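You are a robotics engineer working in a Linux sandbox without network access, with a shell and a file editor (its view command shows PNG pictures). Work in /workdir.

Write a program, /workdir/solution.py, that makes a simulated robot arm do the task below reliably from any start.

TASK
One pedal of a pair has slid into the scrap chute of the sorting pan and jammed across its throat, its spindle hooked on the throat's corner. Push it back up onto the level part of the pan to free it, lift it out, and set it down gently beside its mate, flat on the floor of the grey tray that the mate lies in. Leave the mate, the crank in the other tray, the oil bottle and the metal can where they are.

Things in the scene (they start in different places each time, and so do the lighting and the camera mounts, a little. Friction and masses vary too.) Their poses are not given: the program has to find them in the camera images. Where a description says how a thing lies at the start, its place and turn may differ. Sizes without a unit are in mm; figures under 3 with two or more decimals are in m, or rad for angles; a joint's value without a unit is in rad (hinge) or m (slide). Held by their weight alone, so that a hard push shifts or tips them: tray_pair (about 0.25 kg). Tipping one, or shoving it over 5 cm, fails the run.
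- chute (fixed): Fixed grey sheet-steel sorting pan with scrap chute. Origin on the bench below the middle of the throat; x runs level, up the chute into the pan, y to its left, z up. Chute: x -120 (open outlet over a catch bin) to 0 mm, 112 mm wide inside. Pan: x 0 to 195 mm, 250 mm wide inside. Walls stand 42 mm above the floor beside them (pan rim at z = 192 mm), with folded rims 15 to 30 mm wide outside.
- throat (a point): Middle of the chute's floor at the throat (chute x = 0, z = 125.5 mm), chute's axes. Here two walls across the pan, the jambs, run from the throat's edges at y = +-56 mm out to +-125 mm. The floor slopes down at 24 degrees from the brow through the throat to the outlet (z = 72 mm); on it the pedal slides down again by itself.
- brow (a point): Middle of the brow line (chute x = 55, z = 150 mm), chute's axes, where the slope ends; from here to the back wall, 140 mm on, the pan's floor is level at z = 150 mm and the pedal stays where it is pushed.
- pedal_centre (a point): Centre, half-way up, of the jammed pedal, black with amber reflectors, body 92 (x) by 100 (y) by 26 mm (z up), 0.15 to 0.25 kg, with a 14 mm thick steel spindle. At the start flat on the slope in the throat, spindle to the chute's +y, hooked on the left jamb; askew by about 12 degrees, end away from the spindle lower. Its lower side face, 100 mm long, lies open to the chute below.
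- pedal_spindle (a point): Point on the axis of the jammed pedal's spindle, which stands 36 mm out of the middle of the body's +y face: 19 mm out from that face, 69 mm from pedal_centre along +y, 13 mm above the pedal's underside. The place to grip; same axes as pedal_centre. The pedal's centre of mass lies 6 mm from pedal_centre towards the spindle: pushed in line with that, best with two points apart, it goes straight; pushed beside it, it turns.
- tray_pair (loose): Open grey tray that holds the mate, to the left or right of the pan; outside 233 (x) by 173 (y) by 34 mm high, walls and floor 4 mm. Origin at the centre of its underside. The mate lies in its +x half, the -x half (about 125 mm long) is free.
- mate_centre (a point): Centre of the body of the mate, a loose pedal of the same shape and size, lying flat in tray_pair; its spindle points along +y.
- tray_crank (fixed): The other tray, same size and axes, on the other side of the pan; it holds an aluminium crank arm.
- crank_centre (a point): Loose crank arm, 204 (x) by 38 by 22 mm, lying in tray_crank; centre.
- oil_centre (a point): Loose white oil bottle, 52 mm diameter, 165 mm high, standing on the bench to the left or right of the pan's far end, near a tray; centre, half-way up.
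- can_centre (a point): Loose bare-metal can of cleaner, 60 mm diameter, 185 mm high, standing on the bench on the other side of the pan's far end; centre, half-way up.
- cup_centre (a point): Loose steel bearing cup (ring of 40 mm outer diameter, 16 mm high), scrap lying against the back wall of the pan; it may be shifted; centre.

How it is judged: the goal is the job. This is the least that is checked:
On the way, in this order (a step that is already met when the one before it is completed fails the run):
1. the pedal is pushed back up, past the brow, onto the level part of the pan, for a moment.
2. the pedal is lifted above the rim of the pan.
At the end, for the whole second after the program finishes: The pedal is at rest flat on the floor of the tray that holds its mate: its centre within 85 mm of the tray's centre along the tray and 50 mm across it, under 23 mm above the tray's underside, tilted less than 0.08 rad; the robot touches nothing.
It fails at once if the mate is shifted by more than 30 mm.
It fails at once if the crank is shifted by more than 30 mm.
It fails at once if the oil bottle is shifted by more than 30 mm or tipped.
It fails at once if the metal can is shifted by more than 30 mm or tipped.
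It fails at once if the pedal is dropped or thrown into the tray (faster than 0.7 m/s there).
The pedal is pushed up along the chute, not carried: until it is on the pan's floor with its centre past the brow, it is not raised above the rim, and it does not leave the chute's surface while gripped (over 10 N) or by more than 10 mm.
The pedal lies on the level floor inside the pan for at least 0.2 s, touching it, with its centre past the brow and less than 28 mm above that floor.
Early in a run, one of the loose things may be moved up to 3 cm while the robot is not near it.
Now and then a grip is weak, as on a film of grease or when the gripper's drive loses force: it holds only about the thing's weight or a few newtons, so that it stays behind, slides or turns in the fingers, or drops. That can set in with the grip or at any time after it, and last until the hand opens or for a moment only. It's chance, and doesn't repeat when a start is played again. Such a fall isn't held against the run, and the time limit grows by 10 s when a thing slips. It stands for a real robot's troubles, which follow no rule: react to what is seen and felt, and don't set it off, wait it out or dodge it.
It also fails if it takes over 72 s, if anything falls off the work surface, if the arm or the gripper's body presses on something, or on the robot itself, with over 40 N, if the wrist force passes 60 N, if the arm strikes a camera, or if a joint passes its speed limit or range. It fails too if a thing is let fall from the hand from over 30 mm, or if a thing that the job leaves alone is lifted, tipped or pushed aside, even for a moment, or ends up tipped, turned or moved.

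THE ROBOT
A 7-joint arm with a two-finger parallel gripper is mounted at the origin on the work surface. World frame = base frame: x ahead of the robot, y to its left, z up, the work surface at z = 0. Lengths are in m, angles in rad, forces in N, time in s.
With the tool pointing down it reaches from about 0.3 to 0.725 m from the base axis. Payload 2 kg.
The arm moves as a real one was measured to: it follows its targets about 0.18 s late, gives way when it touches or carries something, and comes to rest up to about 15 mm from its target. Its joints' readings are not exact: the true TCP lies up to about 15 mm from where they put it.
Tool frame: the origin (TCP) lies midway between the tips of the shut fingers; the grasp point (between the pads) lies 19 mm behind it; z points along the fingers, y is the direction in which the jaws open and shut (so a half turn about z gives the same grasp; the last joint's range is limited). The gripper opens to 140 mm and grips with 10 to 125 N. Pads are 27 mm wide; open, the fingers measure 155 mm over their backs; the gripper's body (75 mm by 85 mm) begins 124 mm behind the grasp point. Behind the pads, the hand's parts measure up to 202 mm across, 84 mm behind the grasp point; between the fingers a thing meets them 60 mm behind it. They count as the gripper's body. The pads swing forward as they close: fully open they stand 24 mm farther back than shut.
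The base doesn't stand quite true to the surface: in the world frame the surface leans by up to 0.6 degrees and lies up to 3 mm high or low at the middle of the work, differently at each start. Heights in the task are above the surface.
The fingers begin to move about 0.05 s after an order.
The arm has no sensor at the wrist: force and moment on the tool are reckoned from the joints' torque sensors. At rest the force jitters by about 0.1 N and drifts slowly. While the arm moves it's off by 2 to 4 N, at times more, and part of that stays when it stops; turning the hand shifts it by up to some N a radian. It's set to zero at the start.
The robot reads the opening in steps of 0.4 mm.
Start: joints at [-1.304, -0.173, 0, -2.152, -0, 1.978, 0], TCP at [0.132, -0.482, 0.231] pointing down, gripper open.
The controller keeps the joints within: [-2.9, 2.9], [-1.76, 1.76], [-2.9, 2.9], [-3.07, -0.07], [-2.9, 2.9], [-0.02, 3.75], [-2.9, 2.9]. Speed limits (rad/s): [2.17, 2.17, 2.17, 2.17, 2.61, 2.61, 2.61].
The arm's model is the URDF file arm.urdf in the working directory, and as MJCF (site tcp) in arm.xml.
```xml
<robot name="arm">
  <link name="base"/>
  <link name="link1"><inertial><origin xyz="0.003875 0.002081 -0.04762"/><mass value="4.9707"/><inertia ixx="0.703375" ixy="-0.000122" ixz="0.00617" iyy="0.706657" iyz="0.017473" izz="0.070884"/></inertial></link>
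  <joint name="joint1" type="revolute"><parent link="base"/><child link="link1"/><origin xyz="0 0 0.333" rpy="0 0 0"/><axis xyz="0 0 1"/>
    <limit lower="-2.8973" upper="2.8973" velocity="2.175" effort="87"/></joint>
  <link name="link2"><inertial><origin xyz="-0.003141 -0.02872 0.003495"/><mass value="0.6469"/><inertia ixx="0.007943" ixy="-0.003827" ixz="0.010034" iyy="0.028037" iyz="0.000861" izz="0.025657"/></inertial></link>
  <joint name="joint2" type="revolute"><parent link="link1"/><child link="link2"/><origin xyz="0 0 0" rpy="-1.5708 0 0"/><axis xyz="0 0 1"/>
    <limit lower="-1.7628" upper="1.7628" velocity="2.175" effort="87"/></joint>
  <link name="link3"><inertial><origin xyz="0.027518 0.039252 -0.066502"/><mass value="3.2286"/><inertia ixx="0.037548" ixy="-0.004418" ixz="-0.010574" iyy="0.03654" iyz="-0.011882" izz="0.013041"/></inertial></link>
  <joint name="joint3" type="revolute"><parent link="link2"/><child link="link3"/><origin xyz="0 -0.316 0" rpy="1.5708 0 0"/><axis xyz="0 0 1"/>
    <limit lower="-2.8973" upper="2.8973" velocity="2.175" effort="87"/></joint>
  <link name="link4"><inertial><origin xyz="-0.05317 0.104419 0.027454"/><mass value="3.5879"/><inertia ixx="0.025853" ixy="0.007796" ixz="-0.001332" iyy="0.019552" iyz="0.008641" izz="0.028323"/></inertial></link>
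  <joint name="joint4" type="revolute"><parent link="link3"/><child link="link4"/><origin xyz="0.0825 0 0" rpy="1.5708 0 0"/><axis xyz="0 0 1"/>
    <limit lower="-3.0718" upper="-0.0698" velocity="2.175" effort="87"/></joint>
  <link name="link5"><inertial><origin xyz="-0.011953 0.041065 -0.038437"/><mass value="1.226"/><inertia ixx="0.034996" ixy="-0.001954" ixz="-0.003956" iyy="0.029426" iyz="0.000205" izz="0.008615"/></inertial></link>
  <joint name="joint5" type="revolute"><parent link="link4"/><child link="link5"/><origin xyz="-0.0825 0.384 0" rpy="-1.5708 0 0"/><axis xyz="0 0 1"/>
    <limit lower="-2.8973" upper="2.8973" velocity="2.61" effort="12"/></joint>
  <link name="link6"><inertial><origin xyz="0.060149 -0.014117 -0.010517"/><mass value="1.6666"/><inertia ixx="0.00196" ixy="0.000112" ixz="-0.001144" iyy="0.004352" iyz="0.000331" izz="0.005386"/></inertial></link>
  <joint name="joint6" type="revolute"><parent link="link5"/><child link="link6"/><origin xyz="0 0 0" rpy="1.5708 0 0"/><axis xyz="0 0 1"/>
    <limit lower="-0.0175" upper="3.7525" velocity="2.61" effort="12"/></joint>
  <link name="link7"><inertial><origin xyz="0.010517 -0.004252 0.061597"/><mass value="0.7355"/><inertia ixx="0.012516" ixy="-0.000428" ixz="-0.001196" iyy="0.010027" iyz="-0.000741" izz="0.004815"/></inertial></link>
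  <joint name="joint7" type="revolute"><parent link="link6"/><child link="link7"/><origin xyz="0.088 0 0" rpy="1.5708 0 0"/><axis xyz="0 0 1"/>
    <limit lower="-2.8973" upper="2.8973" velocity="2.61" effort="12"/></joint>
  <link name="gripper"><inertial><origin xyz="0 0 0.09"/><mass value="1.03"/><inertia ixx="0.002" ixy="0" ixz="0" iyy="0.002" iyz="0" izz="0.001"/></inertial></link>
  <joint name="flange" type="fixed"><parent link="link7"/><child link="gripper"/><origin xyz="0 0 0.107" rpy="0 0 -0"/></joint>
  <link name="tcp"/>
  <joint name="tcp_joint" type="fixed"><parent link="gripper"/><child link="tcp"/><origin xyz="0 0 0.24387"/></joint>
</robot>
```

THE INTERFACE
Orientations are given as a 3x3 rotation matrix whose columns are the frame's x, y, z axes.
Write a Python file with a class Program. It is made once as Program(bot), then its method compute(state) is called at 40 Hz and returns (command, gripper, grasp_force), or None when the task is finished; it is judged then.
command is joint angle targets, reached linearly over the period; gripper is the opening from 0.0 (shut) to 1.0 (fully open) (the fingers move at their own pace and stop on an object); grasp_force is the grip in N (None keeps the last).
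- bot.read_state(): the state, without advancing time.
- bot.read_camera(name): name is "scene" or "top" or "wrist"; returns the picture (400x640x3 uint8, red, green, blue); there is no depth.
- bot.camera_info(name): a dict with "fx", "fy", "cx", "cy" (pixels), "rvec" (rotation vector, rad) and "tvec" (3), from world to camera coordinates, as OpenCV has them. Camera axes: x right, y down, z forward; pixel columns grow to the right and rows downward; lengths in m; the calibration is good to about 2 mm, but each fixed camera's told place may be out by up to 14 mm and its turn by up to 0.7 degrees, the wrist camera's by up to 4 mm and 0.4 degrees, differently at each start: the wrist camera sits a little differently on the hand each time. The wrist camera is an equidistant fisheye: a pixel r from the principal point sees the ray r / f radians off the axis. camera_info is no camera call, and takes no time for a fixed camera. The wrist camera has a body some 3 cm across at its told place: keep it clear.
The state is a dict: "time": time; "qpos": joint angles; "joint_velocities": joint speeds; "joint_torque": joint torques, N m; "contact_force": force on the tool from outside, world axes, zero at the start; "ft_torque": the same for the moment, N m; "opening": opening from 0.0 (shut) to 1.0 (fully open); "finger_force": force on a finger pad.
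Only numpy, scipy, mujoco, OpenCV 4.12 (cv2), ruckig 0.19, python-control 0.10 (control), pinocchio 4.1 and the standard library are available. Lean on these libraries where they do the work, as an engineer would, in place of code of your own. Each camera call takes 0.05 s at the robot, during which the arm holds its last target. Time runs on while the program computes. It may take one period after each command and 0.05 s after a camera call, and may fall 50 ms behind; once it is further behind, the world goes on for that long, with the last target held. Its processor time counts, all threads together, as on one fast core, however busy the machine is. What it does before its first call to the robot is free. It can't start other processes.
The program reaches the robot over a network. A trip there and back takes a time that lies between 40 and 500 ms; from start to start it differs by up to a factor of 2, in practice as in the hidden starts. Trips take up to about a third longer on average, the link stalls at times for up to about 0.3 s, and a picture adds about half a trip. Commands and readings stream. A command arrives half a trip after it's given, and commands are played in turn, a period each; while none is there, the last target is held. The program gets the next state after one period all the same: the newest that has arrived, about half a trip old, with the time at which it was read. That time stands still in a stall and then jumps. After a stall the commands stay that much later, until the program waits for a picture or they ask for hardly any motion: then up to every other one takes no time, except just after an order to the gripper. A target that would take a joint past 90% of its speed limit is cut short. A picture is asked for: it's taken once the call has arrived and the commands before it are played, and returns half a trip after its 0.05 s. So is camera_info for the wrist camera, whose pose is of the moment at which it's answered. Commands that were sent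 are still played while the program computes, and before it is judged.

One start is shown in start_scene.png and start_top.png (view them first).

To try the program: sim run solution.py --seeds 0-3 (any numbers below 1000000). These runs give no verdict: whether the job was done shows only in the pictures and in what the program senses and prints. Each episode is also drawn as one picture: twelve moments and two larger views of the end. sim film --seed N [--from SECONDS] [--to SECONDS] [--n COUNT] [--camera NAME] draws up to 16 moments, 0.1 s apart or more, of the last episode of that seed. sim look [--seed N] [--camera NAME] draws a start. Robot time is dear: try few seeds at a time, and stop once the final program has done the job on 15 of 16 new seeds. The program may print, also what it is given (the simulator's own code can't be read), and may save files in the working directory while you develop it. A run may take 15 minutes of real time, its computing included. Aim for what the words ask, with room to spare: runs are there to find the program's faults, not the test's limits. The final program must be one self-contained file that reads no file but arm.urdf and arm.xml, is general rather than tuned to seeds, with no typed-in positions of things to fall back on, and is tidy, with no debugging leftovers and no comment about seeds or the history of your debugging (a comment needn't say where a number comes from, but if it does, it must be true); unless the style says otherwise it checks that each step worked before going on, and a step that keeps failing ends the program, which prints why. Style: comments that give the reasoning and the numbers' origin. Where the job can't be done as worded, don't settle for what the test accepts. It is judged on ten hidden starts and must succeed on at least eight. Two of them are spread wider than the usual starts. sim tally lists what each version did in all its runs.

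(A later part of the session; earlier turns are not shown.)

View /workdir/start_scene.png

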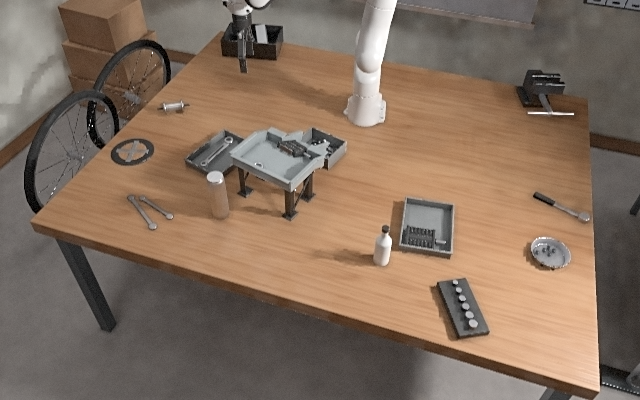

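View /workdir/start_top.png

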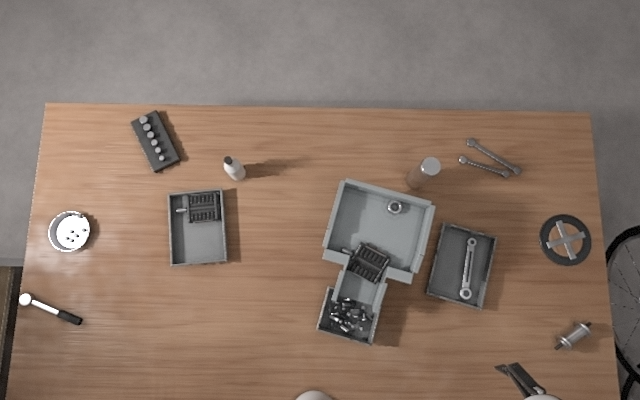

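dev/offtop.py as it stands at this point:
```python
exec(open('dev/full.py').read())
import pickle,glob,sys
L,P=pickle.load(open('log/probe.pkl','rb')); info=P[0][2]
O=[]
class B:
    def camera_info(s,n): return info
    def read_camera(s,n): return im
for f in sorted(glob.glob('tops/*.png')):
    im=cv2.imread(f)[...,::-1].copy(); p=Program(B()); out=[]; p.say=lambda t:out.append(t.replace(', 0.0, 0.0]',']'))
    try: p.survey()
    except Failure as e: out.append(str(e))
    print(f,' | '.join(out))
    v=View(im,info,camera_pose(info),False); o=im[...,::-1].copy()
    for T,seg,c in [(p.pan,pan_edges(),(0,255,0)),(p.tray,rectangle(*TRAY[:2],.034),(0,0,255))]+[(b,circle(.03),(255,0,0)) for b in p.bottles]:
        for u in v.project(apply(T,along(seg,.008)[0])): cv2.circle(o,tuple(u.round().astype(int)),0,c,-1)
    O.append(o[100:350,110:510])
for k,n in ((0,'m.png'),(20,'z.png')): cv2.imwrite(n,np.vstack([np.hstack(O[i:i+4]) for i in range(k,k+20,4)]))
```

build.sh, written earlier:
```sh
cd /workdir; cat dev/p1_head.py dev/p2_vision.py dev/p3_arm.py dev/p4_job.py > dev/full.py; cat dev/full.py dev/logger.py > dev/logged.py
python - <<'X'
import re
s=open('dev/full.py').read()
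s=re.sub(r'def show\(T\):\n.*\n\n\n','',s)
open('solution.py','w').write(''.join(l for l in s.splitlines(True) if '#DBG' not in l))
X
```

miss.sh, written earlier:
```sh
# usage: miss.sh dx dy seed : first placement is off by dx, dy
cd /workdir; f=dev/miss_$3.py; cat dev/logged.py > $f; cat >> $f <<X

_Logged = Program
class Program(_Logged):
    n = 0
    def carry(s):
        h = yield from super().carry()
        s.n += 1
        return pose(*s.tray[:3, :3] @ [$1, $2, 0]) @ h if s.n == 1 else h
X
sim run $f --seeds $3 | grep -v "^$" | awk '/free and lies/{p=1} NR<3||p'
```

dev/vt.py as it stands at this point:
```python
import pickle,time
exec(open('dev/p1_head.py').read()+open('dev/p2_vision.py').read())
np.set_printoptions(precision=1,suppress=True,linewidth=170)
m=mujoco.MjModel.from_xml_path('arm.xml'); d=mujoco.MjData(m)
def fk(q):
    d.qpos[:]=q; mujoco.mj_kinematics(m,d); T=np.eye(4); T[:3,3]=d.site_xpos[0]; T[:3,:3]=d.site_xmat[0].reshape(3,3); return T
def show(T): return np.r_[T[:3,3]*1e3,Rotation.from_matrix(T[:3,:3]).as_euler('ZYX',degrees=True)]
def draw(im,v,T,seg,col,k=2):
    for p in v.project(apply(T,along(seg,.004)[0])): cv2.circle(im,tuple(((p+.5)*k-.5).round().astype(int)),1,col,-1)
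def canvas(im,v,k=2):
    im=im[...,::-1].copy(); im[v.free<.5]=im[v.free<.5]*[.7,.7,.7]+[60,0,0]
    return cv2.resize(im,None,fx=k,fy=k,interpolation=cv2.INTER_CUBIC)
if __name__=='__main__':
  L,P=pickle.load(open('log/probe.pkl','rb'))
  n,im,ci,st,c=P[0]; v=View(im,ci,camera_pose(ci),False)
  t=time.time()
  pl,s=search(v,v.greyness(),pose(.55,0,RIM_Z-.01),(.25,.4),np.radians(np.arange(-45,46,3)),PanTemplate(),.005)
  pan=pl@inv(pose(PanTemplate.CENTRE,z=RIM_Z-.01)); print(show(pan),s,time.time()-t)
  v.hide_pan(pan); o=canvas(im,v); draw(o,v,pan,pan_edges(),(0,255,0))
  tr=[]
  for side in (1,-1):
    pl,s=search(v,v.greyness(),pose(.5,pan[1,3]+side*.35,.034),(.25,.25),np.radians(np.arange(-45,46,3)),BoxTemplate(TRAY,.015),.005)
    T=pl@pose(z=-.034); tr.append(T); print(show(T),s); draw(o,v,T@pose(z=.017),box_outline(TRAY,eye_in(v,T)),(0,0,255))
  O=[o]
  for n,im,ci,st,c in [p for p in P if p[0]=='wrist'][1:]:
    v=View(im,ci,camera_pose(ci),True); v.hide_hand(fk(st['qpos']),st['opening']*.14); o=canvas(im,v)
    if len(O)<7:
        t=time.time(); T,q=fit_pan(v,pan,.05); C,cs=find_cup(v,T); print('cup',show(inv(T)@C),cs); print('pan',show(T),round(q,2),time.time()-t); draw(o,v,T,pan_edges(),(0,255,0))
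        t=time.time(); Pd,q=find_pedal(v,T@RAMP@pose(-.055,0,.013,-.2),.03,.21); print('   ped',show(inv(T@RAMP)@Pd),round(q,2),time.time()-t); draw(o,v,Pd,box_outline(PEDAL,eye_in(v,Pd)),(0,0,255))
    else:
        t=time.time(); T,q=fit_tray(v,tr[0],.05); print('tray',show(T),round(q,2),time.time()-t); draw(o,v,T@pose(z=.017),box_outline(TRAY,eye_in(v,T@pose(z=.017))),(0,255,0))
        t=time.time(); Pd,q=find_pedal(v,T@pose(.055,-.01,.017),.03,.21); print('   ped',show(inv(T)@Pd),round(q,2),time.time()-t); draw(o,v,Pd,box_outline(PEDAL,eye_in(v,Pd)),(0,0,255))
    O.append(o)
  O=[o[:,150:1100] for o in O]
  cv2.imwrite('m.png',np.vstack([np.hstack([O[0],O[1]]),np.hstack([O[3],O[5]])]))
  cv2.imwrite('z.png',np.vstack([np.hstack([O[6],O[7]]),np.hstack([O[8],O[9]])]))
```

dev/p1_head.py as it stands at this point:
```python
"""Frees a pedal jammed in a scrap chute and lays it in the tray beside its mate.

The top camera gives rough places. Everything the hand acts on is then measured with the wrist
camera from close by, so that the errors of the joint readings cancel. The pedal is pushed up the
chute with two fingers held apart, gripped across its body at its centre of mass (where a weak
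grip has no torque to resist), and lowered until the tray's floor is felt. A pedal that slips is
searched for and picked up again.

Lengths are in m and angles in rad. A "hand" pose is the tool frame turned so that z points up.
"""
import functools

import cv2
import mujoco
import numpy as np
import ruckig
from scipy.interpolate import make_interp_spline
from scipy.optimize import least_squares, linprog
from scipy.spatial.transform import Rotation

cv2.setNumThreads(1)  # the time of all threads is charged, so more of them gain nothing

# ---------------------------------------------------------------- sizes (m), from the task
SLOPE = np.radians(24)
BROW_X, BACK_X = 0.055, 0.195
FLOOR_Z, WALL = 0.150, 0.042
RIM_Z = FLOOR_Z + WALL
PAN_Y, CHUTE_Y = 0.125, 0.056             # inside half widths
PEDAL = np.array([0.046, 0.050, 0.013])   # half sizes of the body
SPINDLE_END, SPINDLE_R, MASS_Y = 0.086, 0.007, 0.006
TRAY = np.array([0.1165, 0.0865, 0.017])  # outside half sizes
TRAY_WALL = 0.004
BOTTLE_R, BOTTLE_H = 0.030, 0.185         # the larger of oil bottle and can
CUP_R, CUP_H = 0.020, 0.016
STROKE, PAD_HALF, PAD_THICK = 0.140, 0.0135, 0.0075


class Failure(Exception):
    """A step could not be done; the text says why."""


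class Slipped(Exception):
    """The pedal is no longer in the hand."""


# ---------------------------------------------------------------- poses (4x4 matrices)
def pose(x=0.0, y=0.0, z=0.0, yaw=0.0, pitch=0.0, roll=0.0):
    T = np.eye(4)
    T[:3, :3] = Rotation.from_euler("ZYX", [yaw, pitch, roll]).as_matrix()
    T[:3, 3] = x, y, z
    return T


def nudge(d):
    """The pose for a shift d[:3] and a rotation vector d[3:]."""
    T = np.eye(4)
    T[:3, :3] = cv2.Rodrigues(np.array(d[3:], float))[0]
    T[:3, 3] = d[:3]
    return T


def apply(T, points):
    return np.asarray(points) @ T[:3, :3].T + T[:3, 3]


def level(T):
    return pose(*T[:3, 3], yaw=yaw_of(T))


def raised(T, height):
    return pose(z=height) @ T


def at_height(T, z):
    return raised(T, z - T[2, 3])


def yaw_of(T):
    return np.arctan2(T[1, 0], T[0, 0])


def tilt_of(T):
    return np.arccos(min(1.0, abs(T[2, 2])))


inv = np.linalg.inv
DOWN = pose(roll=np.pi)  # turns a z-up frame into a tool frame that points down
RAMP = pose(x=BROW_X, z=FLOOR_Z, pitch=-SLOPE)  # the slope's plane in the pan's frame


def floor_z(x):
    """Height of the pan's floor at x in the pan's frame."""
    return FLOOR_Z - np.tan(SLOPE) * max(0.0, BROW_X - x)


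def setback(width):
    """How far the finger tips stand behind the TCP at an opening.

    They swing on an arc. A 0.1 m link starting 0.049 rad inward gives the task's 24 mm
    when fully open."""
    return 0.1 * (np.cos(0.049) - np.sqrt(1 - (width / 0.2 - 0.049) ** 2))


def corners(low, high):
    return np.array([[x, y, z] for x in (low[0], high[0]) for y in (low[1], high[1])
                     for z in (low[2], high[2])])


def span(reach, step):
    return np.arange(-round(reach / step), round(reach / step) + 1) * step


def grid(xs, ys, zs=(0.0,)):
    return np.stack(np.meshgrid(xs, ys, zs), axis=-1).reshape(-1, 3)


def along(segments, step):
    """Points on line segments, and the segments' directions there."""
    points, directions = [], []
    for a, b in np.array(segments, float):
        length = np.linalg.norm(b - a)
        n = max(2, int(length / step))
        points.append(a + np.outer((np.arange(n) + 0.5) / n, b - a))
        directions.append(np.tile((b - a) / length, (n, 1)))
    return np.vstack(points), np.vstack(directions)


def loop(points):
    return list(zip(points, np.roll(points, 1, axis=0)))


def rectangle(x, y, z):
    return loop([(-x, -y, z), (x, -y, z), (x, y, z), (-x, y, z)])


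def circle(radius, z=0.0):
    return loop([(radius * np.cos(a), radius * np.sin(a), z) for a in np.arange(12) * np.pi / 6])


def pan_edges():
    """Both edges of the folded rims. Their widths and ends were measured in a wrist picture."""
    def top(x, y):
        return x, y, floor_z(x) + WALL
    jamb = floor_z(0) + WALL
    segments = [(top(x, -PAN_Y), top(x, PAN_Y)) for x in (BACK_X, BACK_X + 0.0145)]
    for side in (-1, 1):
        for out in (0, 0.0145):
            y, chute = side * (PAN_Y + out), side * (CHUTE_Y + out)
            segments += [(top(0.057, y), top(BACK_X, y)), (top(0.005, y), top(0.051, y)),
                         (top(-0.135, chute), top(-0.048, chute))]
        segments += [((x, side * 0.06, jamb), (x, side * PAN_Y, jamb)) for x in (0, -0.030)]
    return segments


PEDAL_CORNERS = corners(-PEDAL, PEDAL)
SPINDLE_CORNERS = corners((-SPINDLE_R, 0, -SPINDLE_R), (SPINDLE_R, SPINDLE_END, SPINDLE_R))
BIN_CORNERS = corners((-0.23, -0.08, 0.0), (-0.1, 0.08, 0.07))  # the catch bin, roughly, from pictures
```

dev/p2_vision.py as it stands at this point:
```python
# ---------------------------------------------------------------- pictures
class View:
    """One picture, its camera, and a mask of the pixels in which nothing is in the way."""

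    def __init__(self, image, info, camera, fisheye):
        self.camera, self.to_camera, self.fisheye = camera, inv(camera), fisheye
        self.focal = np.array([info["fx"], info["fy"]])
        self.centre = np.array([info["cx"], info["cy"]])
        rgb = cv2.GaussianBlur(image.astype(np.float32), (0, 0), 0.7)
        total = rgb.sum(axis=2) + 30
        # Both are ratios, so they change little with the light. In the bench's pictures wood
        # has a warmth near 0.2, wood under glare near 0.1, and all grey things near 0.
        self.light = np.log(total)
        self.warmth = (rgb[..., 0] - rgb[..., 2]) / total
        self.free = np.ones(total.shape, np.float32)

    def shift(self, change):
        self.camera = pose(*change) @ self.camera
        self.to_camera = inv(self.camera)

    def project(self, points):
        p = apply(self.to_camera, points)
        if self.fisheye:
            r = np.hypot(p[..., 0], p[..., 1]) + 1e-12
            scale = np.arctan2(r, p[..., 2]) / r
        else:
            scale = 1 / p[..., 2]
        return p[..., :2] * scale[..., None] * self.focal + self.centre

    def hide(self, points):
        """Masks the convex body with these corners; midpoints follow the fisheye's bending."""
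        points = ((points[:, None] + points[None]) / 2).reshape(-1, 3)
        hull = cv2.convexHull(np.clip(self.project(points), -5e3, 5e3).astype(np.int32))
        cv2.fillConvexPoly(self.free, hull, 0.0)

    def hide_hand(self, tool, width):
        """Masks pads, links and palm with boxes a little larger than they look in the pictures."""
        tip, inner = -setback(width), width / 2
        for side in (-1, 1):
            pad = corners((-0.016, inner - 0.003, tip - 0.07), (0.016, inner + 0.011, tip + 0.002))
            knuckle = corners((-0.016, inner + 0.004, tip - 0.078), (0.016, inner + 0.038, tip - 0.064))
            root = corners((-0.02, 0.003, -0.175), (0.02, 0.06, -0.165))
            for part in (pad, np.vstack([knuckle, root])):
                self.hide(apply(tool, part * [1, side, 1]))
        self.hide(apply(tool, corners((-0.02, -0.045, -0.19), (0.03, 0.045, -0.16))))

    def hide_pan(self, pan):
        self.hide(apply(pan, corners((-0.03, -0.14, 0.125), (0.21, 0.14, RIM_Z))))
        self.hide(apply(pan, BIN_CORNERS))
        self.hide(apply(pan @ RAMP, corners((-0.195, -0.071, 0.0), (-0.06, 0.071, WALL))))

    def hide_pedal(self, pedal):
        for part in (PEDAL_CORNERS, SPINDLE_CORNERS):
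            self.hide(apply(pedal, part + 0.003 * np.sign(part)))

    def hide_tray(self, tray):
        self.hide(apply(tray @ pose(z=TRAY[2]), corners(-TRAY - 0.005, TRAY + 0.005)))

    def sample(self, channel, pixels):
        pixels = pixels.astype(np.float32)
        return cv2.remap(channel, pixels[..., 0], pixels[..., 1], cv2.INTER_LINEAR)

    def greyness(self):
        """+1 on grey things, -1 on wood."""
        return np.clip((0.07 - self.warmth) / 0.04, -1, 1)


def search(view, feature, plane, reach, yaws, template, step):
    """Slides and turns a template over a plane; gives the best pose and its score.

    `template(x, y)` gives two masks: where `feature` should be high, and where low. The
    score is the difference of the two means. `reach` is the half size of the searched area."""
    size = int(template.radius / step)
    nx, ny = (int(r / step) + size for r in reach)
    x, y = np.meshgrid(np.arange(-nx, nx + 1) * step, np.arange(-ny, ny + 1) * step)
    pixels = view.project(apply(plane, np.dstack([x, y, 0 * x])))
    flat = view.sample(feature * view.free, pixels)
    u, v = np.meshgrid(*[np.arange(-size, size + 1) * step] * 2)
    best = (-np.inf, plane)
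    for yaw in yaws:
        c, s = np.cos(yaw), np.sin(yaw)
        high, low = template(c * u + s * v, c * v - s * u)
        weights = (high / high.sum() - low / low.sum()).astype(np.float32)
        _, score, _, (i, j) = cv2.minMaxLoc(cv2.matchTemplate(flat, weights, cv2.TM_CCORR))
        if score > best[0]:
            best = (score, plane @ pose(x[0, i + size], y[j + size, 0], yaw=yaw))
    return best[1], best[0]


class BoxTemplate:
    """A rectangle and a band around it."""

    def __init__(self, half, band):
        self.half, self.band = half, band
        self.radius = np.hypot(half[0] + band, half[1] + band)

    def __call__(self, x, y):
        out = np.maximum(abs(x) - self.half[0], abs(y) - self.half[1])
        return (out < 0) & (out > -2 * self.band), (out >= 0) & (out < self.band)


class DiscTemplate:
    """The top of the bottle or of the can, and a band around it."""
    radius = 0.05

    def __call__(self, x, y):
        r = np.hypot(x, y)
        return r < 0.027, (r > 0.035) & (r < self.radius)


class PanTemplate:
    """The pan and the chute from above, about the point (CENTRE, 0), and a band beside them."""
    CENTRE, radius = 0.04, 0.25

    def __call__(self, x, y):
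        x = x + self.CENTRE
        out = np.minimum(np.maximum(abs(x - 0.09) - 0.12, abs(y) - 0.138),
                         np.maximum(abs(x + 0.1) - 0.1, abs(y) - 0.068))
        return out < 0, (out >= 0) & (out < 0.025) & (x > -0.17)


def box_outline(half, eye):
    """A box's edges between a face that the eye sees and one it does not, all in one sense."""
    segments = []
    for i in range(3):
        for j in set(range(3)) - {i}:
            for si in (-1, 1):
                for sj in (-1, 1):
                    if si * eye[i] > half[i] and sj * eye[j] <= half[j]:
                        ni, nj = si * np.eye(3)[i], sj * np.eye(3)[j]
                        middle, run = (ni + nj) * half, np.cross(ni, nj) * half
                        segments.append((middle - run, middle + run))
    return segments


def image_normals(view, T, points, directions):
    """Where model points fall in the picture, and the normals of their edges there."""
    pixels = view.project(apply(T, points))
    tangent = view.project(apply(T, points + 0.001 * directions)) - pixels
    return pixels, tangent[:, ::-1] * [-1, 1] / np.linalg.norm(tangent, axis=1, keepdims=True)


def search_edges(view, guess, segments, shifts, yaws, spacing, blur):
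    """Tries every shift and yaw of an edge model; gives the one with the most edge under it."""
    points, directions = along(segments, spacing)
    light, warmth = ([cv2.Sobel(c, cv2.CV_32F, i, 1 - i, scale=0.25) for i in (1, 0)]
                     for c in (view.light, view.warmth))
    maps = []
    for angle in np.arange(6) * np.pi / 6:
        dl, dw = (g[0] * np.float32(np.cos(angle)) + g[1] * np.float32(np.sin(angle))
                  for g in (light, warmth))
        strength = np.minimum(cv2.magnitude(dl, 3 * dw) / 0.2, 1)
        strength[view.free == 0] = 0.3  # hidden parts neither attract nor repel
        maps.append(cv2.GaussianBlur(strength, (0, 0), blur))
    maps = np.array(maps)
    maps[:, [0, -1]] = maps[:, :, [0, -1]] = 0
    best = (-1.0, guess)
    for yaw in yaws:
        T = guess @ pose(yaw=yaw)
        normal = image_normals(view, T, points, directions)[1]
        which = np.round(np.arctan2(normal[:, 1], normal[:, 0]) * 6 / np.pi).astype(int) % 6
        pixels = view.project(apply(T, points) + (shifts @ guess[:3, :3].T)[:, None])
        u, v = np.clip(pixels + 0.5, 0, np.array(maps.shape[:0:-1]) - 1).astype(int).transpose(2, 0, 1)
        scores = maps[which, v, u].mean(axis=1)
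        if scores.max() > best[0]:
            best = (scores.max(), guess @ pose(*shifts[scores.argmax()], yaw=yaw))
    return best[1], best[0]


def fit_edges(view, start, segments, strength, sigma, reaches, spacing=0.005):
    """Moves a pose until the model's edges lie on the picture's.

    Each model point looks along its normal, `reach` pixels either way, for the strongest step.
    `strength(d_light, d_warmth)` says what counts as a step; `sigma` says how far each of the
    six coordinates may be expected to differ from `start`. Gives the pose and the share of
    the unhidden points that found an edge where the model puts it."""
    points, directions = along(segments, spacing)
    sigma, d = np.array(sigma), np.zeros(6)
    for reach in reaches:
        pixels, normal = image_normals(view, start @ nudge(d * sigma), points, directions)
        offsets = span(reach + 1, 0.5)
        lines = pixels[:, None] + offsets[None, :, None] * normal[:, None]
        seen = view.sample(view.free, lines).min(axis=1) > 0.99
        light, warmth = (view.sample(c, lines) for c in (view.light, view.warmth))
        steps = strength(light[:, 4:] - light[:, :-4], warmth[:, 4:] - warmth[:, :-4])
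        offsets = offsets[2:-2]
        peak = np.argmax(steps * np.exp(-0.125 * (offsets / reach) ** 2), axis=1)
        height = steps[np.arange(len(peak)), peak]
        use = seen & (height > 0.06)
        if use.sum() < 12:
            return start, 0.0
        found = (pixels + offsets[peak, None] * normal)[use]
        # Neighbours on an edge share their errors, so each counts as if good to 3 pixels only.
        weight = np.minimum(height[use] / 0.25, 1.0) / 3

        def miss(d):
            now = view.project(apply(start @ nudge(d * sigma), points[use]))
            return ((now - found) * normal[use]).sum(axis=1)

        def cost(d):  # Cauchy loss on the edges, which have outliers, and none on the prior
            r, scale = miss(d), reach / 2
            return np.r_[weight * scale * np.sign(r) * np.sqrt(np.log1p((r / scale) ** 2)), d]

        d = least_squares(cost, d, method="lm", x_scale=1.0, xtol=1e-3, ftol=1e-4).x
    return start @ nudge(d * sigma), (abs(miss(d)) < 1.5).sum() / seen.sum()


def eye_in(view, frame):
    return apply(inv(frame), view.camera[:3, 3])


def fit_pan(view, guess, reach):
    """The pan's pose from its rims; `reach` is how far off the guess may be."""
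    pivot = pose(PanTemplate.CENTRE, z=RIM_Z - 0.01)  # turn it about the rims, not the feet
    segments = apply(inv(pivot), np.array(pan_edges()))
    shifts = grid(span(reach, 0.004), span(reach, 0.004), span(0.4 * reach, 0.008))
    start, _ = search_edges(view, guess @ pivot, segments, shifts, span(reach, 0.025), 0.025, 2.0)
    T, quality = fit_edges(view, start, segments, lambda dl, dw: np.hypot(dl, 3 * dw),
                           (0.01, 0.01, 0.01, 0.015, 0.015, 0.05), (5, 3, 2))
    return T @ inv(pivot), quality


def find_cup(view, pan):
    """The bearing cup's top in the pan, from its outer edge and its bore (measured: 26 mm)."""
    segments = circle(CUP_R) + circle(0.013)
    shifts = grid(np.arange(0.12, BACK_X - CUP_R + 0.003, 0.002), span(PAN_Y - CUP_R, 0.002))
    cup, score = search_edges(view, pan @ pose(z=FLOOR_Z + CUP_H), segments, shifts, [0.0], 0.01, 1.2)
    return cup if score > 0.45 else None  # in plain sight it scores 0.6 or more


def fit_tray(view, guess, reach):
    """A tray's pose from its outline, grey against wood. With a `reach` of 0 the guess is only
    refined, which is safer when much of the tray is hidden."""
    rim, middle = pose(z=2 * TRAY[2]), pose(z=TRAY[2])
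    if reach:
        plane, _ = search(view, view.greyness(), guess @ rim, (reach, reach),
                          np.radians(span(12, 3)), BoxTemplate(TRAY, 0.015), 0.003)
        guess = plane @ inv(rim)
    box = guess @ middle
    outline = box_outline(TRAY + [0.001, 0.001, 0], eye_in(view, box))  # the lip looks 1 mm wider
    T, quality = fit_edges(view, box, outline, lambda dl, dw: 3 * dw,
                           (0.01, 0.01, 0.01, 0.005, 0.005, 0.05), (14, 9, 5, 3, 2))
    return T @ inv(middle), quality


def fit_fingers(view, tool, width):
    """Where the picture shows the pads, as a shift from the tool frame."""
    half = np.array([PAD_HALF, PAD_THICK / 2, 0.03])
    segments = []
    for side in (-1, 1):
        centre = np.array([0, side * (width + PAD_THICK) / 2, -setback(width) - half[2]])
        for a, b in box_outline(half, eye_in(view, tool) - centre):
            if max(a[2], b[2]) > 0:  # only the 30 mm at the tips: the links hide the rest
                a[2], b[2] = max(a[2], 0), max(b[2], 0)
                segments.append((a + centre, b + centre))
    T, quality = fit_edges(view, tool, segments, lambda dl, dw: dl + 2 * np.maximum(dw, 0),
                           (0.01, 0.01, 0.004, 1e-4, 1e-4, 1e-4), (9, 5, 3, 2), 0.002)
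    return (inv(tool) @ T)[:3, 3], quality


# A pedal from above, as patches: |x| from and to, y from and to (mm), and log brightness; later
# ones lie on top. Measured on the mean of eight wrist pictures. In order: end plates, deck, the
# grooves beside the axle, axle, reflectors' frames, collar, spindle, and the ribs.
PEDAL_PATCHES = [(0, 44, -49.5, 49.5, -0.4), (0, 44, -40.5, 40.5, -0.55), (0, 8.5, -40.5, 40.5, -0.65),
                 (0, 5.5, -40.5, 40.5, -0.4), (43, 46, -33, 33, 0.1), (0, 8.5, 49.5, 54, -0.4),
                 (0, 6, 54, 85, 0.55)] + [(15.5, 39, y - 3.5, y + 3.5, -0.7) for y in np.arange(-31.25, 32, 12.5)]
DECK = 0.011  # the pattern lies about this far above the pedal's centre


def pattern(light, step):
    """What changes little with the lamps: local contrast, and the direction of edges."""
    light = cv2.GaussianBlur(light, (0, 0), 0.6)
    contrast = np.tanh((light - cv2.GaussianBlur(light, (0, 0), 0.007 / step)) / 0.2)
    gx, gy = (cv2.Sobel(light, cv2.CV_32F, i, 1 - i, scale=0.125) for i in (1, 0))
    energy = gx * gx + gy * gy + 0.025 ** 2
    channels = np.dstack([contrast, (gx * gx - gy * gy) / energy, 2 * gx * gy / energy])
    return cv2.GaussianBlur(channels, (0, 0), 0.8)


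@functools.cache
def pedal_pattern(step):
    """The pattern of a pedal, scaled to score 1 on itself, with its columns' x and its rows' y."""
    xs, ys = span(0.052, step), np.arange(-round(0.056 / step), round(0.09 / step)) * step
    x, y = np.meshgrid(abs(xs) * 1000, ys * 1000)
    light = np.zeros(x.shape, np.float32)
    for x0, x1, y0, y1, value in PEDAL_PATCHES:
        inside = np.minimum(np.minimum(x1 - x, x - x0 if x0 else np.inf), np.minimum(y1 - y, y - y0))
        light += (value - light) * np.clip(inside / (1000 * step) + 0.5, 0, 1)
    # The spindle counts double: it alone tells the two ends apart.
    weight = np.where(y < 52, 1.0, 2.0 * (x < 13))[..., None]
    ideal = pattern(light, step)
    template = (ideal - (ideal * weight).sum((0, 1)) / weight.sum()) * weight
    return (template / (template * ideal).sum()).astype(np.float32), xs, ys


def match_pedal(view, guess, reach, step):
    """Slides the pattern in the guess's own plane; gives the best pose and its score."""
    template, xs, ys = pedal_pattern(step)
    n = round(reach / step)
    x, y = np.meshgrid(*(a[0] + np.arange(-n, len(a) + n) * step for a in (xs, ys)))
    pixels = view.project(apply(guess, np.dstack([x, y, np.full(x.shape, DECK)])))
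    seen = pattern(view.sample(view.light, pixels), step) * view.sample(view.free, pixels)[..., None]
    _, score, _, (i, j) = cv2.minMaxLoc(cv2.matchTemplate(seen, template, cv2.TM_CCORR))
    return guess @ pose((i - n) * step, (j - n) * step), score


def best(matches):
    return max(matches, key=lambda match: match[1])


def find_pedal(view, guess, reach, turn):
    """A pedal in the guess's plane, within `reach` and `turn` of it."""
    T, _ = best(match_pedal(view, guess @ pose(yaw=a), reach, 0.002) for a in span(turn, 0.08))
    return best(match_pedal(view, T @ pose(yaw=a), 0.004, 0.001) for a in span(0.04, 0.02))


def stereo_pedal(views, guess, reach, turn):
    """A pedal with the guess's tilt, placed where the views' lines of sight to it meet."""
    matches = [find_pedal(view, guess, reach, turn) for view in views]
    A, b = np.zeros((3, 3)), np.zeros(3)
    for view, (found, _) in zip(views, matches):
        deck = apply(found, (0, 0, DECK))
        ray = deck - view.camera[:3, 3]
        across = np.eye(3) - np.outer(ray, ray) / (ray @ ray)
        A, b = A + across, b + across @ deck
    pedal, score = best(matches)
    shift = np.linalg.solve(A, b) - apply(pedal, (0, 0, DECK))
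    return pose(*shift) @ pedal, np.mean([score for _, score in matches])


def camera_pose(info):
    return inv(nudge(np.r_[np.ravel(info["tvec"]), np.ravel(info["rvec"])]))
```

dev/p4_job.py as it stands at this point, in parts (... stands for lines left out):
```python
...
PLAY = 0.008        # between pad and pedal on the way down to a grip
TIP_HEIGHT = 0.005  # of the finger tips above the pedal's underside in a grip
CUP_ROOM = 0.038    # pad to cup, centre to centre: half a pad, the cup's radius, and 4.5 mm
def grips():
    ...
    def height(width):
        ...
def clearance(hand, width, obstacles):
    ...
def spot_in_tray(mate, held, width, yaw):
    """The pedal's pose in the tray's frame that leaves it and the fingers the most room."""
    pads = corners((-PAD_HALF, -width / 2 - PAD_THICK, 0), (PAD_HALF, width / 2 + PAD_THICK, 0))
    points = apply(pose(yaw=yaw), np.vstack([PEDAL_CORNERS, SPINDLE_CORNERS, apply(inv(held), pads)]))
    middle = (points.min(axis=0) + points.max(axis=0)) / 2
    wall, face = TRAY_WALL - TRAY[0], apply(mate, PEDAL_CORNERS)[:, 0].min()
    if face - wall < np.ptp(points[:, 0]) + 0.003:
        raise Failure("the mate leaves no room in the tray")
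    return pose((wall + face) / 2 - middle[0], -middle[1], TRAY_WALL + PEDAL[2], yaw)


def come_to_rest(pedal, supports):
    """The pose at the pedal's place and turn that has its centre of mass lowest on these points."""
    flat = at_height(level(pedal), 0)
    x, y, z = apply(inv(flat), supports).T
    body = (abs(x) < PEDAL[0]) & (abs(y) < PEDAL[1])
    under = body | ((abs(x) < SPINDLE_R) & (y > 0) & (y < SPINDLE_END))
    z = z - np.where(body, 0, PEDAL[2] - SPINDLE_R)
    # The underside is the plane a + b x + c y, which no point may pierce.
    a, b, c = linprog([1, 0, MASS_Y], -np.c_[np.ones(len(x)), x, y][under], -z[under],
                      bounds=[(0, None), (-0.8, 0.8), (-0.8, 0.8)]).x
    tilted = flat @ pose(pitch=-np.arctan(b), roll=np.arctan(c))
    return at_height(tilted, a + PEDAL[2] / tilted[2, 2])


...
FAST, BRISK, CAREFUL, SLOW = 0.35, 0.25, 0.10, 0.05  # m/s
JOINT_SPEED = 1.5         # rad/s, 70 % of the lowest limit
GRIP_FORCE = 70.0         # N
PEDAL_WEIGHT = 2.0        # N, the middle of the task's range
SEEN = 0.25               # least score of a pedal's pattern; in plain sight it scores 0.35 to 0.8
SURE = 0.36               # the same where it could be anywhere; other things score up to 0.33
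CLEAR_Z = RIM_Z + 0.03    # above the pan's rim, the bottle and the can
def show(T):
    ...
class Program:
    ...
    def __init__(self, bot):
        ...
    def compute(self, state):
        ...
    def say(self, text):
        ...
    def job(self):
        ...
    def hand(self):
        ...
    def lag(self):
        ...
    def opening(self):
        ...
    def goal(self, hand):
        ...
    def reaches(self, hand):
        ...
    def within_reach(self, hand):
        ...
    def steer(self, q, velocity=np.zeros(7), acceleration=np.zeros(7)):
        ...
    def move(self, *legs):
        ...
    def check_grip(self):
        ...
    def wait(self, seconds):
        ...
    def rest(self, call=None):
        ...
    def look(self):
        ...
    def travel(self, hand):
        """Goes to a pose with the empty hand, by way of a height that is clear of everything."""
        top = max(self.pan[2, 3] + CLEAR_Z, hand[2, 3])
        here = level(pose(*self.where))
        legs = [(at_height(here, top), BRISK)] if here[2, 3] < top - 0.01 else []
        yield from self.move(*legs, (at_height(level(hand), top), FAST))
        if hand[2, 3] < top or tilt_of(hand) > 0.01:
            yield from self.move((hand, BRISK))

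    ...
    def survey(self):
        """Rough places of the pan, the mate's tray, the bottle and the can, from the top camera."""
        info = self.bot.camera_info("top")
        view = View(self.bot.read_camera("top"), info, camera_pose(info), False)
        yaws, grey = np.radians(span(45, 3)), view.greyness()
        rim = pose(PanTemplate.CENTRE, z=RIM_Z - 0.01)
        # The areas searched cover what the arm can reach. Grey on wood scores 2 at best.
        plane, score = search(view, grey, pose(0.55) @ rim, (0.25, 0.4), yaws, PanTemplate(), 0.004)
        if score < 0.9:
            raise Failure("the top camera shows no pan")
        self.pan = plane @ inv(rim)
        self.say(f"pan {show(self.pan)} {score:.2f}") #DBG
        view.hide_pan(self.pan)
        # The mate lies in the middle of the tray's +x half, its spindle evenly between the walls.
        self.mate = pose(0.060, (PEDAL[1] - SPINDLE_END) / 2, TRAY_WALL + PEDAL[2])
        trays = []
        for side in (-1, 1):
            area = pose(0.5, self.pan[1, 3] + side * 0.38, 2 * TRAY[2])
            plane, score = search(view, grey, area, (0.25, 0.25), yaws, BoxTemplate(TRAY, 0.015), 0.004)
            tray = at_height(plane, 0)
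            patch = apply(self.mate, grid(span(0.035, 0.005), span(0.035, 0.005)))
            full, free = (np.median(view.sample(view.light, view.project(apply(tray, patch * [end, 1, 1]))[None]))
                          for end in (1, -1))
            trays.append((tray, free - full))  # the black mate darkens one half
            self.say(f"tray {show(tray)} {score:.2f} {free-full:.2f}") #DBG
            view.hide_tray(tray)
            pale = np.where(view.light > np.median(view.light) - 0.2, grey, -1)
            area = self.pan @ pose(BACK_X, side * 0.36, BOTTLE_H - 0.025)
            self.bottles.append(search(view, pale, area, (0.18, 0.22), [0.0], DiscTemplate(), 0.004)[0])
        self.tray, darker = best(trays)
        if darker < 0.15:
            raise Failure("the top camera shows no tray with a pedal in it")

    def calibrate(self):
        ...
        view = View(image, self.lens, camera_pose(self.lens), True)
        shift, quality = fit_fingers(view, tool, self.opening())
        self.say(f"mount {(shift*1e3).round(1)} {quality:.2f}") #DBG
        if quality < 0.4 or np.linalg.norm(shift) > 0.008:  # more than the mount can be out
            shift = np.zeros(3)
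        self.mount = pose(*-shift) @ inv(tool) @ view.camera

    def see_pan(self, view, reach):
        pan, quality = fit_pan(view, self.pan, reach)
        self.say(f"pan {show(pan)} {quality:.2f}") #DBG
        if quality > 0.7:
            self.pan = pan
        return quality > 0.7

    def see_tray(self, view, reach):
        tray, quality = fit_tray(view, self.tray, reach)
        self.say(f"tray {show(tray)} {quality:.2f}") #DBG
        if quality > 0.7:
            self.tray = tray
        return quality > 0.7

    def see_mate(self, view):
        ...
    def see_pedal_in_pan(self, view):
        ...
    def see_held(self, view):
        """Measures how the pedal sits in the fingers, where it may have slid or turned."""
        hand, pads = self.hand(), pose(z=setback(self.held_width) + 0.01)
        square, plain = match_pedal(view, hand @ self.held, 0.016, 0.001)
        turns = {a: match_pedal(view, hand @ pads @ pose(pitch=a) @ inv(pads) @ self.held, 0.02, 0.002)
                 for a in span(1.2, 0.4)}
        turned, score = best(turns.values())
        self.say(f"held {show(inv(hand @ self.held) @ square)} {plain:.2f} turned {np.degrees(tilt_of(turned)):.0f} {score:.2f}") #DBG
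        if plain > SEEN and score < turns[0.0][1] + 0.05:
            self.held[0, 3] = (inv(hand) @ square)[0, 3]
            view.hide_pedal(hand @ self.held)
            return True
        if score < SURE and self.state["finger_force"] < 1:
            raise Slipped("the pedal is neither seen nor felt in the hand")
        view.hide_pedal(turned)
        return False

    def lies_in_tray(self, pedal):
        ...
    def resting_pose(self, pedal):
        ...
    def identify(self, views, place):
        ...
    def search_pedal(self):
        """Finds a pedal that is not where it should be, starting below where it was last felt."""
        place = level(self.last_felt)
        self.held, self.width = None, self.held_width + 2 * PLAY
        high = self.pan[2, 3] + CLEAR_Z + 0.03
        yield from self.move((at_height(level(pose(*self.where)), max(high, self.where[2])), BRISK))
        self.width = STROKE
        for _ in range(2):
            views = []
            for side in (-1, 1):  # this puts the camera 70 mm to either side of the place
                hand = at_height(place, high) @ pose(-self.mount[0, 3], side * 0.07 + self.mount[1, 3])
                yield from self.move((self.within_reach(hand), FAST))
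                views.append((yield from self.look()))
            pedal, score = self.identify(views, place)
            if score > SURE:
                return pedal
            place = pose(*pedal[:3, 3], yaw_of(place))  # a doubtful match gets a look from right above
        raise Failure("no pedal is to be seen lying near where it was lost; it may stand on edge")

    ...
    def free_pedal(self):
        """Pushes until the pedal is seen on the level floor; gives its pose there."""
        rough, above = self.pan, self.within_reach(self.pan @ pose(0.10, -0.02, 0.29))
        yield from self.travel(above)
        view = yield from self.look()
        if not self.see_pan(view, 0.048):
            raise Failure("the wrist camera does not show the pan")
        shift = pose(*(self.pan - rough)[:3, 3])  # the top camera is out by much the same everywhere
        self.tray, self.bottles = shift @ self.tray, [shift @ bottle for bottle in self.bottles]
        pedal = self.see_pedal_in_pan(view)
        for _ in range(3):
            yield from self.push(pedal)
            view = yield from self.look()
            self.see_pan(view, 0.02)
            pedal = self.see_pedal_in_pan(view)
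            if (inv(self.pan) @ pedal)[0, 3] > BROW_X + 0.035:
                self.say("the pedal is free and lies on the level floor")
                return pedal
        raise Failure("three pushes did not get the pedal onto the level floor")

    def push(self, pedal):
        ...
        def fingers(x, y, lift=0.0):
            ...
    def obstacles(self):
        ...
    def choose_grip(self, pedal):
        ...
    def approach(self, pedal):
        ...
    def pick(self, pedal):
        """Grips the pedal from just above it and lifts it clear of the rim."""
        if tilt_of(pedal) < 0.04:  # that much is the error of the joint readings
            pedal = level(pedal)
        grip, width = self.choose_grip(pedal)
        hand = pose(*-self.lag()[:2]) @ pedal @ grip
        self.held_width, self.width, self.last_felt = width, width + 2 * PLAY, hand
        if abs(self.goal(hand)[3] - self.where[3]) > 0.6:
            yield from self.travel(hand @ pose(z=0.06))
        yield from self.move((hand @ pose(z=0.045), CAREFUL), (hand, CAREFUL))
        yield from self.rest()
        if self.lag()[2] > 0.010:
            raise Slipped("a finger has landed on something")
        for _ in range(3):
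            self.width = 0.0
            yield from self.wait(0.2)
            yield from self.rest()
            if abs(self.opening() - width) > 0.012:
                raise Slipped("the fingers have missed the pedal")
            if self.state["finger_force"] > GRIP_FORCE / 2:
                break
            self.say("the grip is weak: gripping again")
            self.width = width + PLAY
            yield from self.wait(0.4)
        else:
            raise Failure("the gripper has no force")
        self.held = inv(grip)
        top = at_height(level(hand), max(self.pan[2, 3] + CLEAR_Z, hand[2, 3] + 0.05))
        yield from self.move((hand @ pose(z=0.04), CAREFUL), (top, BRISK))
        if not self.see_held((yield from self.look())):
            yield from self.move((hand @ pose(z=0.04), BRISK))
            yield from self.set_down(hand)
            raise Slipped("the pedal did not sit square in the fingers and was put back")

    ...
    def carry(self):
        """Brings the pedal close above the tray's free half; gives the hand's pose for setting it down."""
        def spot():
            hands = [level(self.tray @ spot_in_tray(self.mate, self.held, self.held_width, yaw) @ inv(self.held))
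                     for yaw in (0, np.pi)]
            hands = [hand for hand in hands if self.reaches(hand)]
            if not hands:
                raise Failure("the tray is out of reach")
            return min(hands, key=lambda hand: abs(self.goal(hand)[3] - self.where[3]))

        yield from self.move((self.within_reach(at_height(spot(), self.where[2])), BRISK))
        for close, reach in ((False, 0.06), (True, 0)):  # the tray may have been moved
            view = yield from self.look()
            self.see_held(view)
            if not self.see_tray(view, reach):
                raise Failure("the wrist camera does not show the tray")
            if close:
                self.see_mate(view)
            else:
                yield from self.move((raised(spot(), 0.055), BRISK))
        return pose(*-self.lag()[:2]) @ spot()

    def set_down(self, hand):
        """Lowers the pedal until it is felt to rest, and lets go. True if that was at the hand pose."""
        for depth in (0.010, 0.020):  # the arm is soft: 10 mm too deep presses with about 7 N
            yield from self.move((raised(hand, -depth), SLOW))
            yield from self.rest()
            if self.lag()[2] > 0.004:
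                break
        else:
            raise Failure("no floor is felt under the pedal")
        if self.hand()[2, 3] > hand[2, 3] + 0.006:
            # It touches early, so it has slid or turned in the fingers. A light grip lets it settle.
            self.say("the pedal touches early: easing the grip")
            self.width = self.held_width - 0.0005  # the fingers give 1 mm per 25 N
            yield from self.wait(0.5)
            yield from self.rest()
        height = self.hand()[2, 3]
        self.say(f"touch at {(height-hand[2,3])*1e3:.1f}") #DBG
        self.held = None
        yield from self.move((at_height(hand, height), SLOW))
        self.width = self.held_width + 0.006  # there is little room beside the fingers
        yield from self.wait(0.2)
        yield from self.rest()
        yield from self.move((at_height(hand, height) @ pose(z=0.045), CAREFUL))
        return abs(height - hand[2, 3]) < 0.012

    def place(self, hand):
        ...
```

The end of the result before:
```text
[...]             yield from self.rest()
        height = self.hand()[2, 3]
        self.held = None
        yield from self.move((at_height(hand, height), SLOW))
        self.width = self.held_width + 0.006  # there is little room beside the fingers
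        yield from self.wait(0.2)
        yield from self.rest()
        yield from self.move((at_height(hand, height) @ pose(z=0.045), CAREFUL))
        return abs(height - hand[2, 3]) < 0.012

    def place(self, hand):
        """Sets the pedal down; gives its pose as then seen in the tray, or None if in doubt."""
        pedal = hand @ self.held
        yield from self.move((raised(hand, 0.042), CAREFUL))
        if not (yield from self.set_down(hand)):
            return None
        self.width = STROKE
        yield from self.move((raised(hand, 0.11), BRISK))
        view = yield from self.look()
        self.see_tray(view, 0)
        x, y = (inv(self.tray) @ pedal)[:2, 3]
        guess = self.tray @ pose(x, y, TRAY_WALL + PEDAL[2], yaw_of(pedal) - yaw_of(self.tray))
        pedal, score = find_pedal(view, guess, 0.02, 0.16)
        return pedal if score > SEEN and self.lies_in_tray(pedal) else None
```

```bash
cd /workdir; python - <<'E'
import re
def sub(s,a,b):
    assert a in s,a
    return s.replace(a,b)
h=open('dev/p1_head.py').read()
h=sub(h,'"""The pedal is no longer in the hand."""','"""The pedal was missed or lost, and has to be found and picked up again."""')
h=sub(h,"TRAY_WALL = 0.004\n","TRAY_WALL, TRAY_FREE = 0.004, 0.125       # the mate leaves this length free\n")
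open('dev/p1_head.py','w').write(h)
s=open('dev/p2_vision.py').read()
s=sub(s,'''        # Both are ratios, so they change little with the light. In the bench's pictures wood
        # has a warmth near 0.2, wood under glare near 0.1, and all grey things near 0.
''','''        # Steps in log brightness, and the warmth of a colour, change little with the lamps' power.
        # Measured warmth: about 0.15 on the wooden bench, less under glare, about 0 on grey things.
''')
s=sub(s,"def search(view,",'''def best(matches):
    """Of (pose, score) pairs, the one with the highest score."""
    return max(matches, key=lambda match: match[1])


def search(view,''')
s=sub(s,'''def best(matches):
    return max(matches, key=lambda match: match[1])


''','')
s=sub(s,"    best = (-np.inf, plane)\n","    matches = []\n"); s=sub(s,"    best = (-1.0, guess)\n","    matches = []\n")
s=sub(s,'''        if score > best[0]:
            best = (score, plane @ pose(x[0, i + size], y[j + size, 0], yaw=yaw))
    return best[1], best[0]''','''        matches.append((plane @ pose(x[0, i + size], y[j + size, 0], yaw=yaw), score))
    return best(matches)''')
s=sub(s,'''        if scores.max() > best[0]:
            best = (scores.max(), guess @ pose(*shifts[scores.argmax()], yaw=yaw))
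    return best[1], best[0]''','''        matches.append((guess @ pose(*shifts[scores.argmax()], yaw=yaw), scores.max()))
    return best(matches)''')
open('dev/p2_vision.py','w').write(s)
s=open('dev/p4_job.py').read()
s=sub(s,'''    wall, face = TRAY_WALL - TRAY[0], apply(mate, PEDAL_CORNERS)[:, 0].min()
    if face - wall < np.ptp(points[:, 0]) + 0.003:''','''    # Only the middle of the mate's face counts: that is where a finger stands out from the pedal.
    wall, face = TRAY_WALL - TRAY[0], apply(mate, PEDAL_CORNERS * [1, 0.4, 1])[:, 0].min()
    if face - wall < np.ptp(points[:, 0]):''')
s=sub(s,"bounds=[(0, None),","bounds=[(None, None),")
s=sub(s,'''        # The mate lies in the middle of the tray's +x half, its spindle evenly between the walls.
        self.mate = pose(0.060, (PEDAL[1] - SPINDLE_END) / 2, TRAY_WALL + PEDAL[2])''','''        # Where in its tray to look for the mate: past the free length, evenly between the side walls.
        self.mate = pose(TRAY_WALL - TRAY[0] + TRAY_FREE + PEDAL[0], (PEDAL[1] - SPINDLE_END) / 2,
                         TRAY_WALL + PEDAL[2])''')
s=sub(s,"if hand[2, 3] < top or","if hand[2, 3] < top - 0.001 or")
s=sub(s,'''        rough, above = self.pan, self.within_reach(self.pan @ pose(0.10, -0.02, 0.29))
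        yield from self.travel(above)
        view = yield from self.look()
        if not self.see_pan(view, 0.048):
            raise Failure("the wrist camera does not show the pan")
''','''        rough = self.pan
        for x, z in ((0.10, 0.29), (0.13, 0.26), (0.07, 0.33)):  # views with all rims in sight
            yield from self.travel(self.within_reach(rough @ pose(x, -0.02, z)))
            view = yield from self.look()
            if self.see_pan(view, 0.048):  # the top camera's error and the joint readings' together
                break
        else:
            raise Failure("the wrist camera does not show the pan")
''').replace("views with all rims in sight","places from which to see the rims")
s=sub(s,'''        top = at_height(level(hand), max(self.pan[2, 3] + CLEAR_Z, hand[2, 3] + 0.05))
''','''        # 15 mm higher than the empty hand travels, in case the pedal slides down in the fingers.
        top = self.within_reach(at_height(level(hand), max(self.pan[2, 3] + CLEAR_Z + 0.015, hand[2, 3] + 0.05)))
''')
i=s.index("        yield from self.move((self.within_reach(at_height(spot()"); j=s.index("    def set_down")
s=s[:i]+'''        # The first look is from a safe height and searches widely, as the tray may have been moved.
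        for height, reach in ((self.where[2] - spot()[2, 3], 0.06), (0.055, 0)):
            for aside in (0.0, 0.015):
                yield from self.move((self.within_reach(raised(spot(), height) @ pose(aside)), BRISK))
                view = yield from self.look()
                self.see_held(view)
                if self.see_tray(view, reach):
                    break
            else:
                raise Failure("the wrist camera does not show the tray")
        self.see_mate(view)
        return pose(*-self.lag()[:2]) @ spot()

'''+s[j:]
s=sub(s,'''    def see_pan(self, view, reach):
''','''    def see_pan(self, view, reach):
        """Measures the pan; True if the fit is good. Right fits have 80 % of their edges or more."""
''').replace("Right fits have 80 % of their edges or more.","A right fit finds some 90 % of its edges.")
s=sub(s,'''    def see_tray(self, view, reach):
''','''    def see_tray(self, view, reach):
        """Measures the tray; True if the fit is good."""
''')
s=sub(s,'''"""Measures how the pedal sits in the fingers, where it may have slid or turned."""''','''"""Measures where the pedal sits in the fingers and masks it. False if it has turned."""''')
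s=sub(s,'''"""Finds a pedal that is not where it should be, starting''','''"""Finds a pedal that is not where it should be, starting''')
open('dev/p4_job.py','w').write(s)
E
sh dev/build.sh; python dev/kin.py; python dev/offtop.py | awk -F'|' '{print NF}' | sort | uniq -c
sh dev/miss.sh -0.03 0 19 | grep -v "lag\|  tray \["
sed -n '/^_Logged/,$p' dev/tilt.py > dev/tilt_tail; cat dev/logged.py dev/tilt_tail > dev/tilt.py
sim run dev/tilt.py --seeds 20 | awk '/free and lies|Trace/{p=1} NR<3||p'
```

```text
Counter({'ok': 126}) 2.2150073495829825
     40 3
seed 19: ran (51.98 s, 2.19 s of it while the program computed)
  peaks (forces smoothed over 0.04 s; joint_speed as a share of its limit): {'wrist_N': 23.3, 'joint_speed': 0.59}
     13.8 s  the pedal is free and lies on the level floor
     13.8 s  grip [0.0, -6.0, -16.7, 90.0, 0.0, 0.0] room 5.5
     18.2 s  held [-1.0, 2.0, 0.0, 0.0, 0.0, 0.0] 0.51 turned 0 0.55
     20.3 s  held [-1.0, 1.0, -0.0, -0.0, 0.0, 0.0] 0.47 turned 0 0.50
     21.9 s  held [-1.0, 1.0, 0.0, -0.0, 0.0, -0.0] 0.41 turned 0 0.45
     21.9 s  mate [55.5, -12.0, 17.0, 0.0, 0.0, -0.0] 0.22
     24.8 s  the pedal touches early: easing the grip
     25.6 s  touch at 18.6
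     32.2 s  stereo [534.2, 255.0, 30.8, 2.6, 0.0, 0.0] 0.55
     32.2 s  stereo [533.8, 248.5, 35.9, 3.8, 21.3, 0.0] 0.64
     32.2 s  stereo [533.3, 248.0, 37.4, 3.8, 21.7, 0.0] 0.64 -> [533.3, 248.0, 48.5, 3.8, 21.9, -0.0]
     32.2 s  in tray? [-76.7, -22.3, 33.7, 0.1, 21.9, -0.0]
     32.2 s  grip [0.0, 6.0, -16.7, 90.0, 0.0, 0.0] room 12.5
     36.1 s  closer [0.0, 0.0, -0.0, 0.0, 0.0, -0.0] 0.72
     36.1 s  grip [0.0, 6.0, -16.7, 90.0, 0.0, 0.0] room 12.5
     40.5 s  held [-2.0, 1.0, 0.0, 0.0, 0.0, -0.0] 0.41 turned 0 0.50
     41.6 s  held [-2.0, 0.0, 0.0, 0.0, 0.0, -0.0] 0.39 turned 23 0.50
     43.3 s  held [-2.0, -12.0, 0.0, -0.0, 0.0, -0.0] 0.44 turned 23 0.54
     43.3 s  mate [56.5, -11.0, 17.0, -1.1, 0.0, 0.0] 0.26
     45.9 s  the pedal touches early: easing the grip
     46.8 s  touch at 7.0
     50.4 s  score 0.69
     50.4 s  mate [56.4, -11.0, 17.0, 1.1, 0.0, 0.0] 0.47
     50.4 s  in tray? [-50.7, -13.5, 17.0, 0.1, 0.0, 0.0]
     50.4 s  in tray? [-50.7, -13.5, 17.0, 0.1, 0.0, 0.0]
     50.4 s  the pedal lies in the tray beside its mate
    log/r2160568.pkl
seed 19 drawn, picture: /workdir/pics/film_22_19.png
1 run
seed 20: ran (31.15 s, 0.64 s of it while the program computed)
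  peaks (forces smoothed over 0.04 s; joint_speed as a share of its limit): {'wrist_N': 11.51, 'joint_speed': 0.6}
     13.2 s  the pedal is free and lies on the level floor
     13.2 s  grip [0.0, 6.0, -16.7, 90.0, 0.0, 0.0] room 17.1
     15.3 s     lag [-0.9  3.  -0. ] w 108.1 0
     15.8 s     lag [0.  2.8 0.7] w 88.7 76
     18.6 s     lag [-0.3 -0.8  0.2] w 88.7 76
     18.6 s  held [-1.0, -3.0, 0.0, -0.0, 0.0, -0.0] 0.48 turned 0 0.57
     20.9 s     lag [ 1.3 -0.6 -0.1] w 88.7 76
     20.9 s  held [-1.0, -1.0, 0.0, -0.0, 0.0, -0.0] 0.44 turned 23 0.59
     20.9 s  tray [571.8, 264.7, 8.4, -7.4, -0.0, -0.0] 1.00
     22.6 s     lag [ 0.5 -0.9  0. ] w 88.7 76
     22.6 s  held [-1.0, 1.0, 0.0, -0.0, 0.0, 0.0] 0.43 turned 23 0.55
     22.6 s  tray [568.1, 266.8, 8.9, -7.1, 0.0, -0.0] 0.98
     22.6 s  mate [57.5, -21.0, 17.0, -1.1, 0.0, 0.0] 0.30
     25.2 s     lag [ 1.   0.  20.7] w 88.7 77
     25.2 s  the pedal touches early: easing the grip
     26.1 s     lag [0.9 0.7 6.6] w 91.5 13
     26.1 s  touch at -3.4
     27.3 s     lag [0.6 0.5 1.1] w 98.0 0
     29.6 s     lag [0.9 0.2 0.7] w 140.0 0
     29.6 s  tray [568.6, 266.0, 9.6, -6.9, -0.0, -0.0] 1.00
     29.6 s  score 0.74
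     29.6 s  mate [57.5, -20.0, 17.0, -1.1, 0.0, 0.0] 0.60
     29.6 s  in tray? [-49.9, -15.3, 17.0, -0.2, 0.0, 0.0]
     29.6 s  in tray? [-49.9, -15.3, 17.0, -0.2, 0.0, 0.0]
     29.6 s  the pedal lies in the tray beside its mate
    log/r2161086.pkl
seed 20 drawn, picture: /workdir/pics/film_23_20.png
1 run
```

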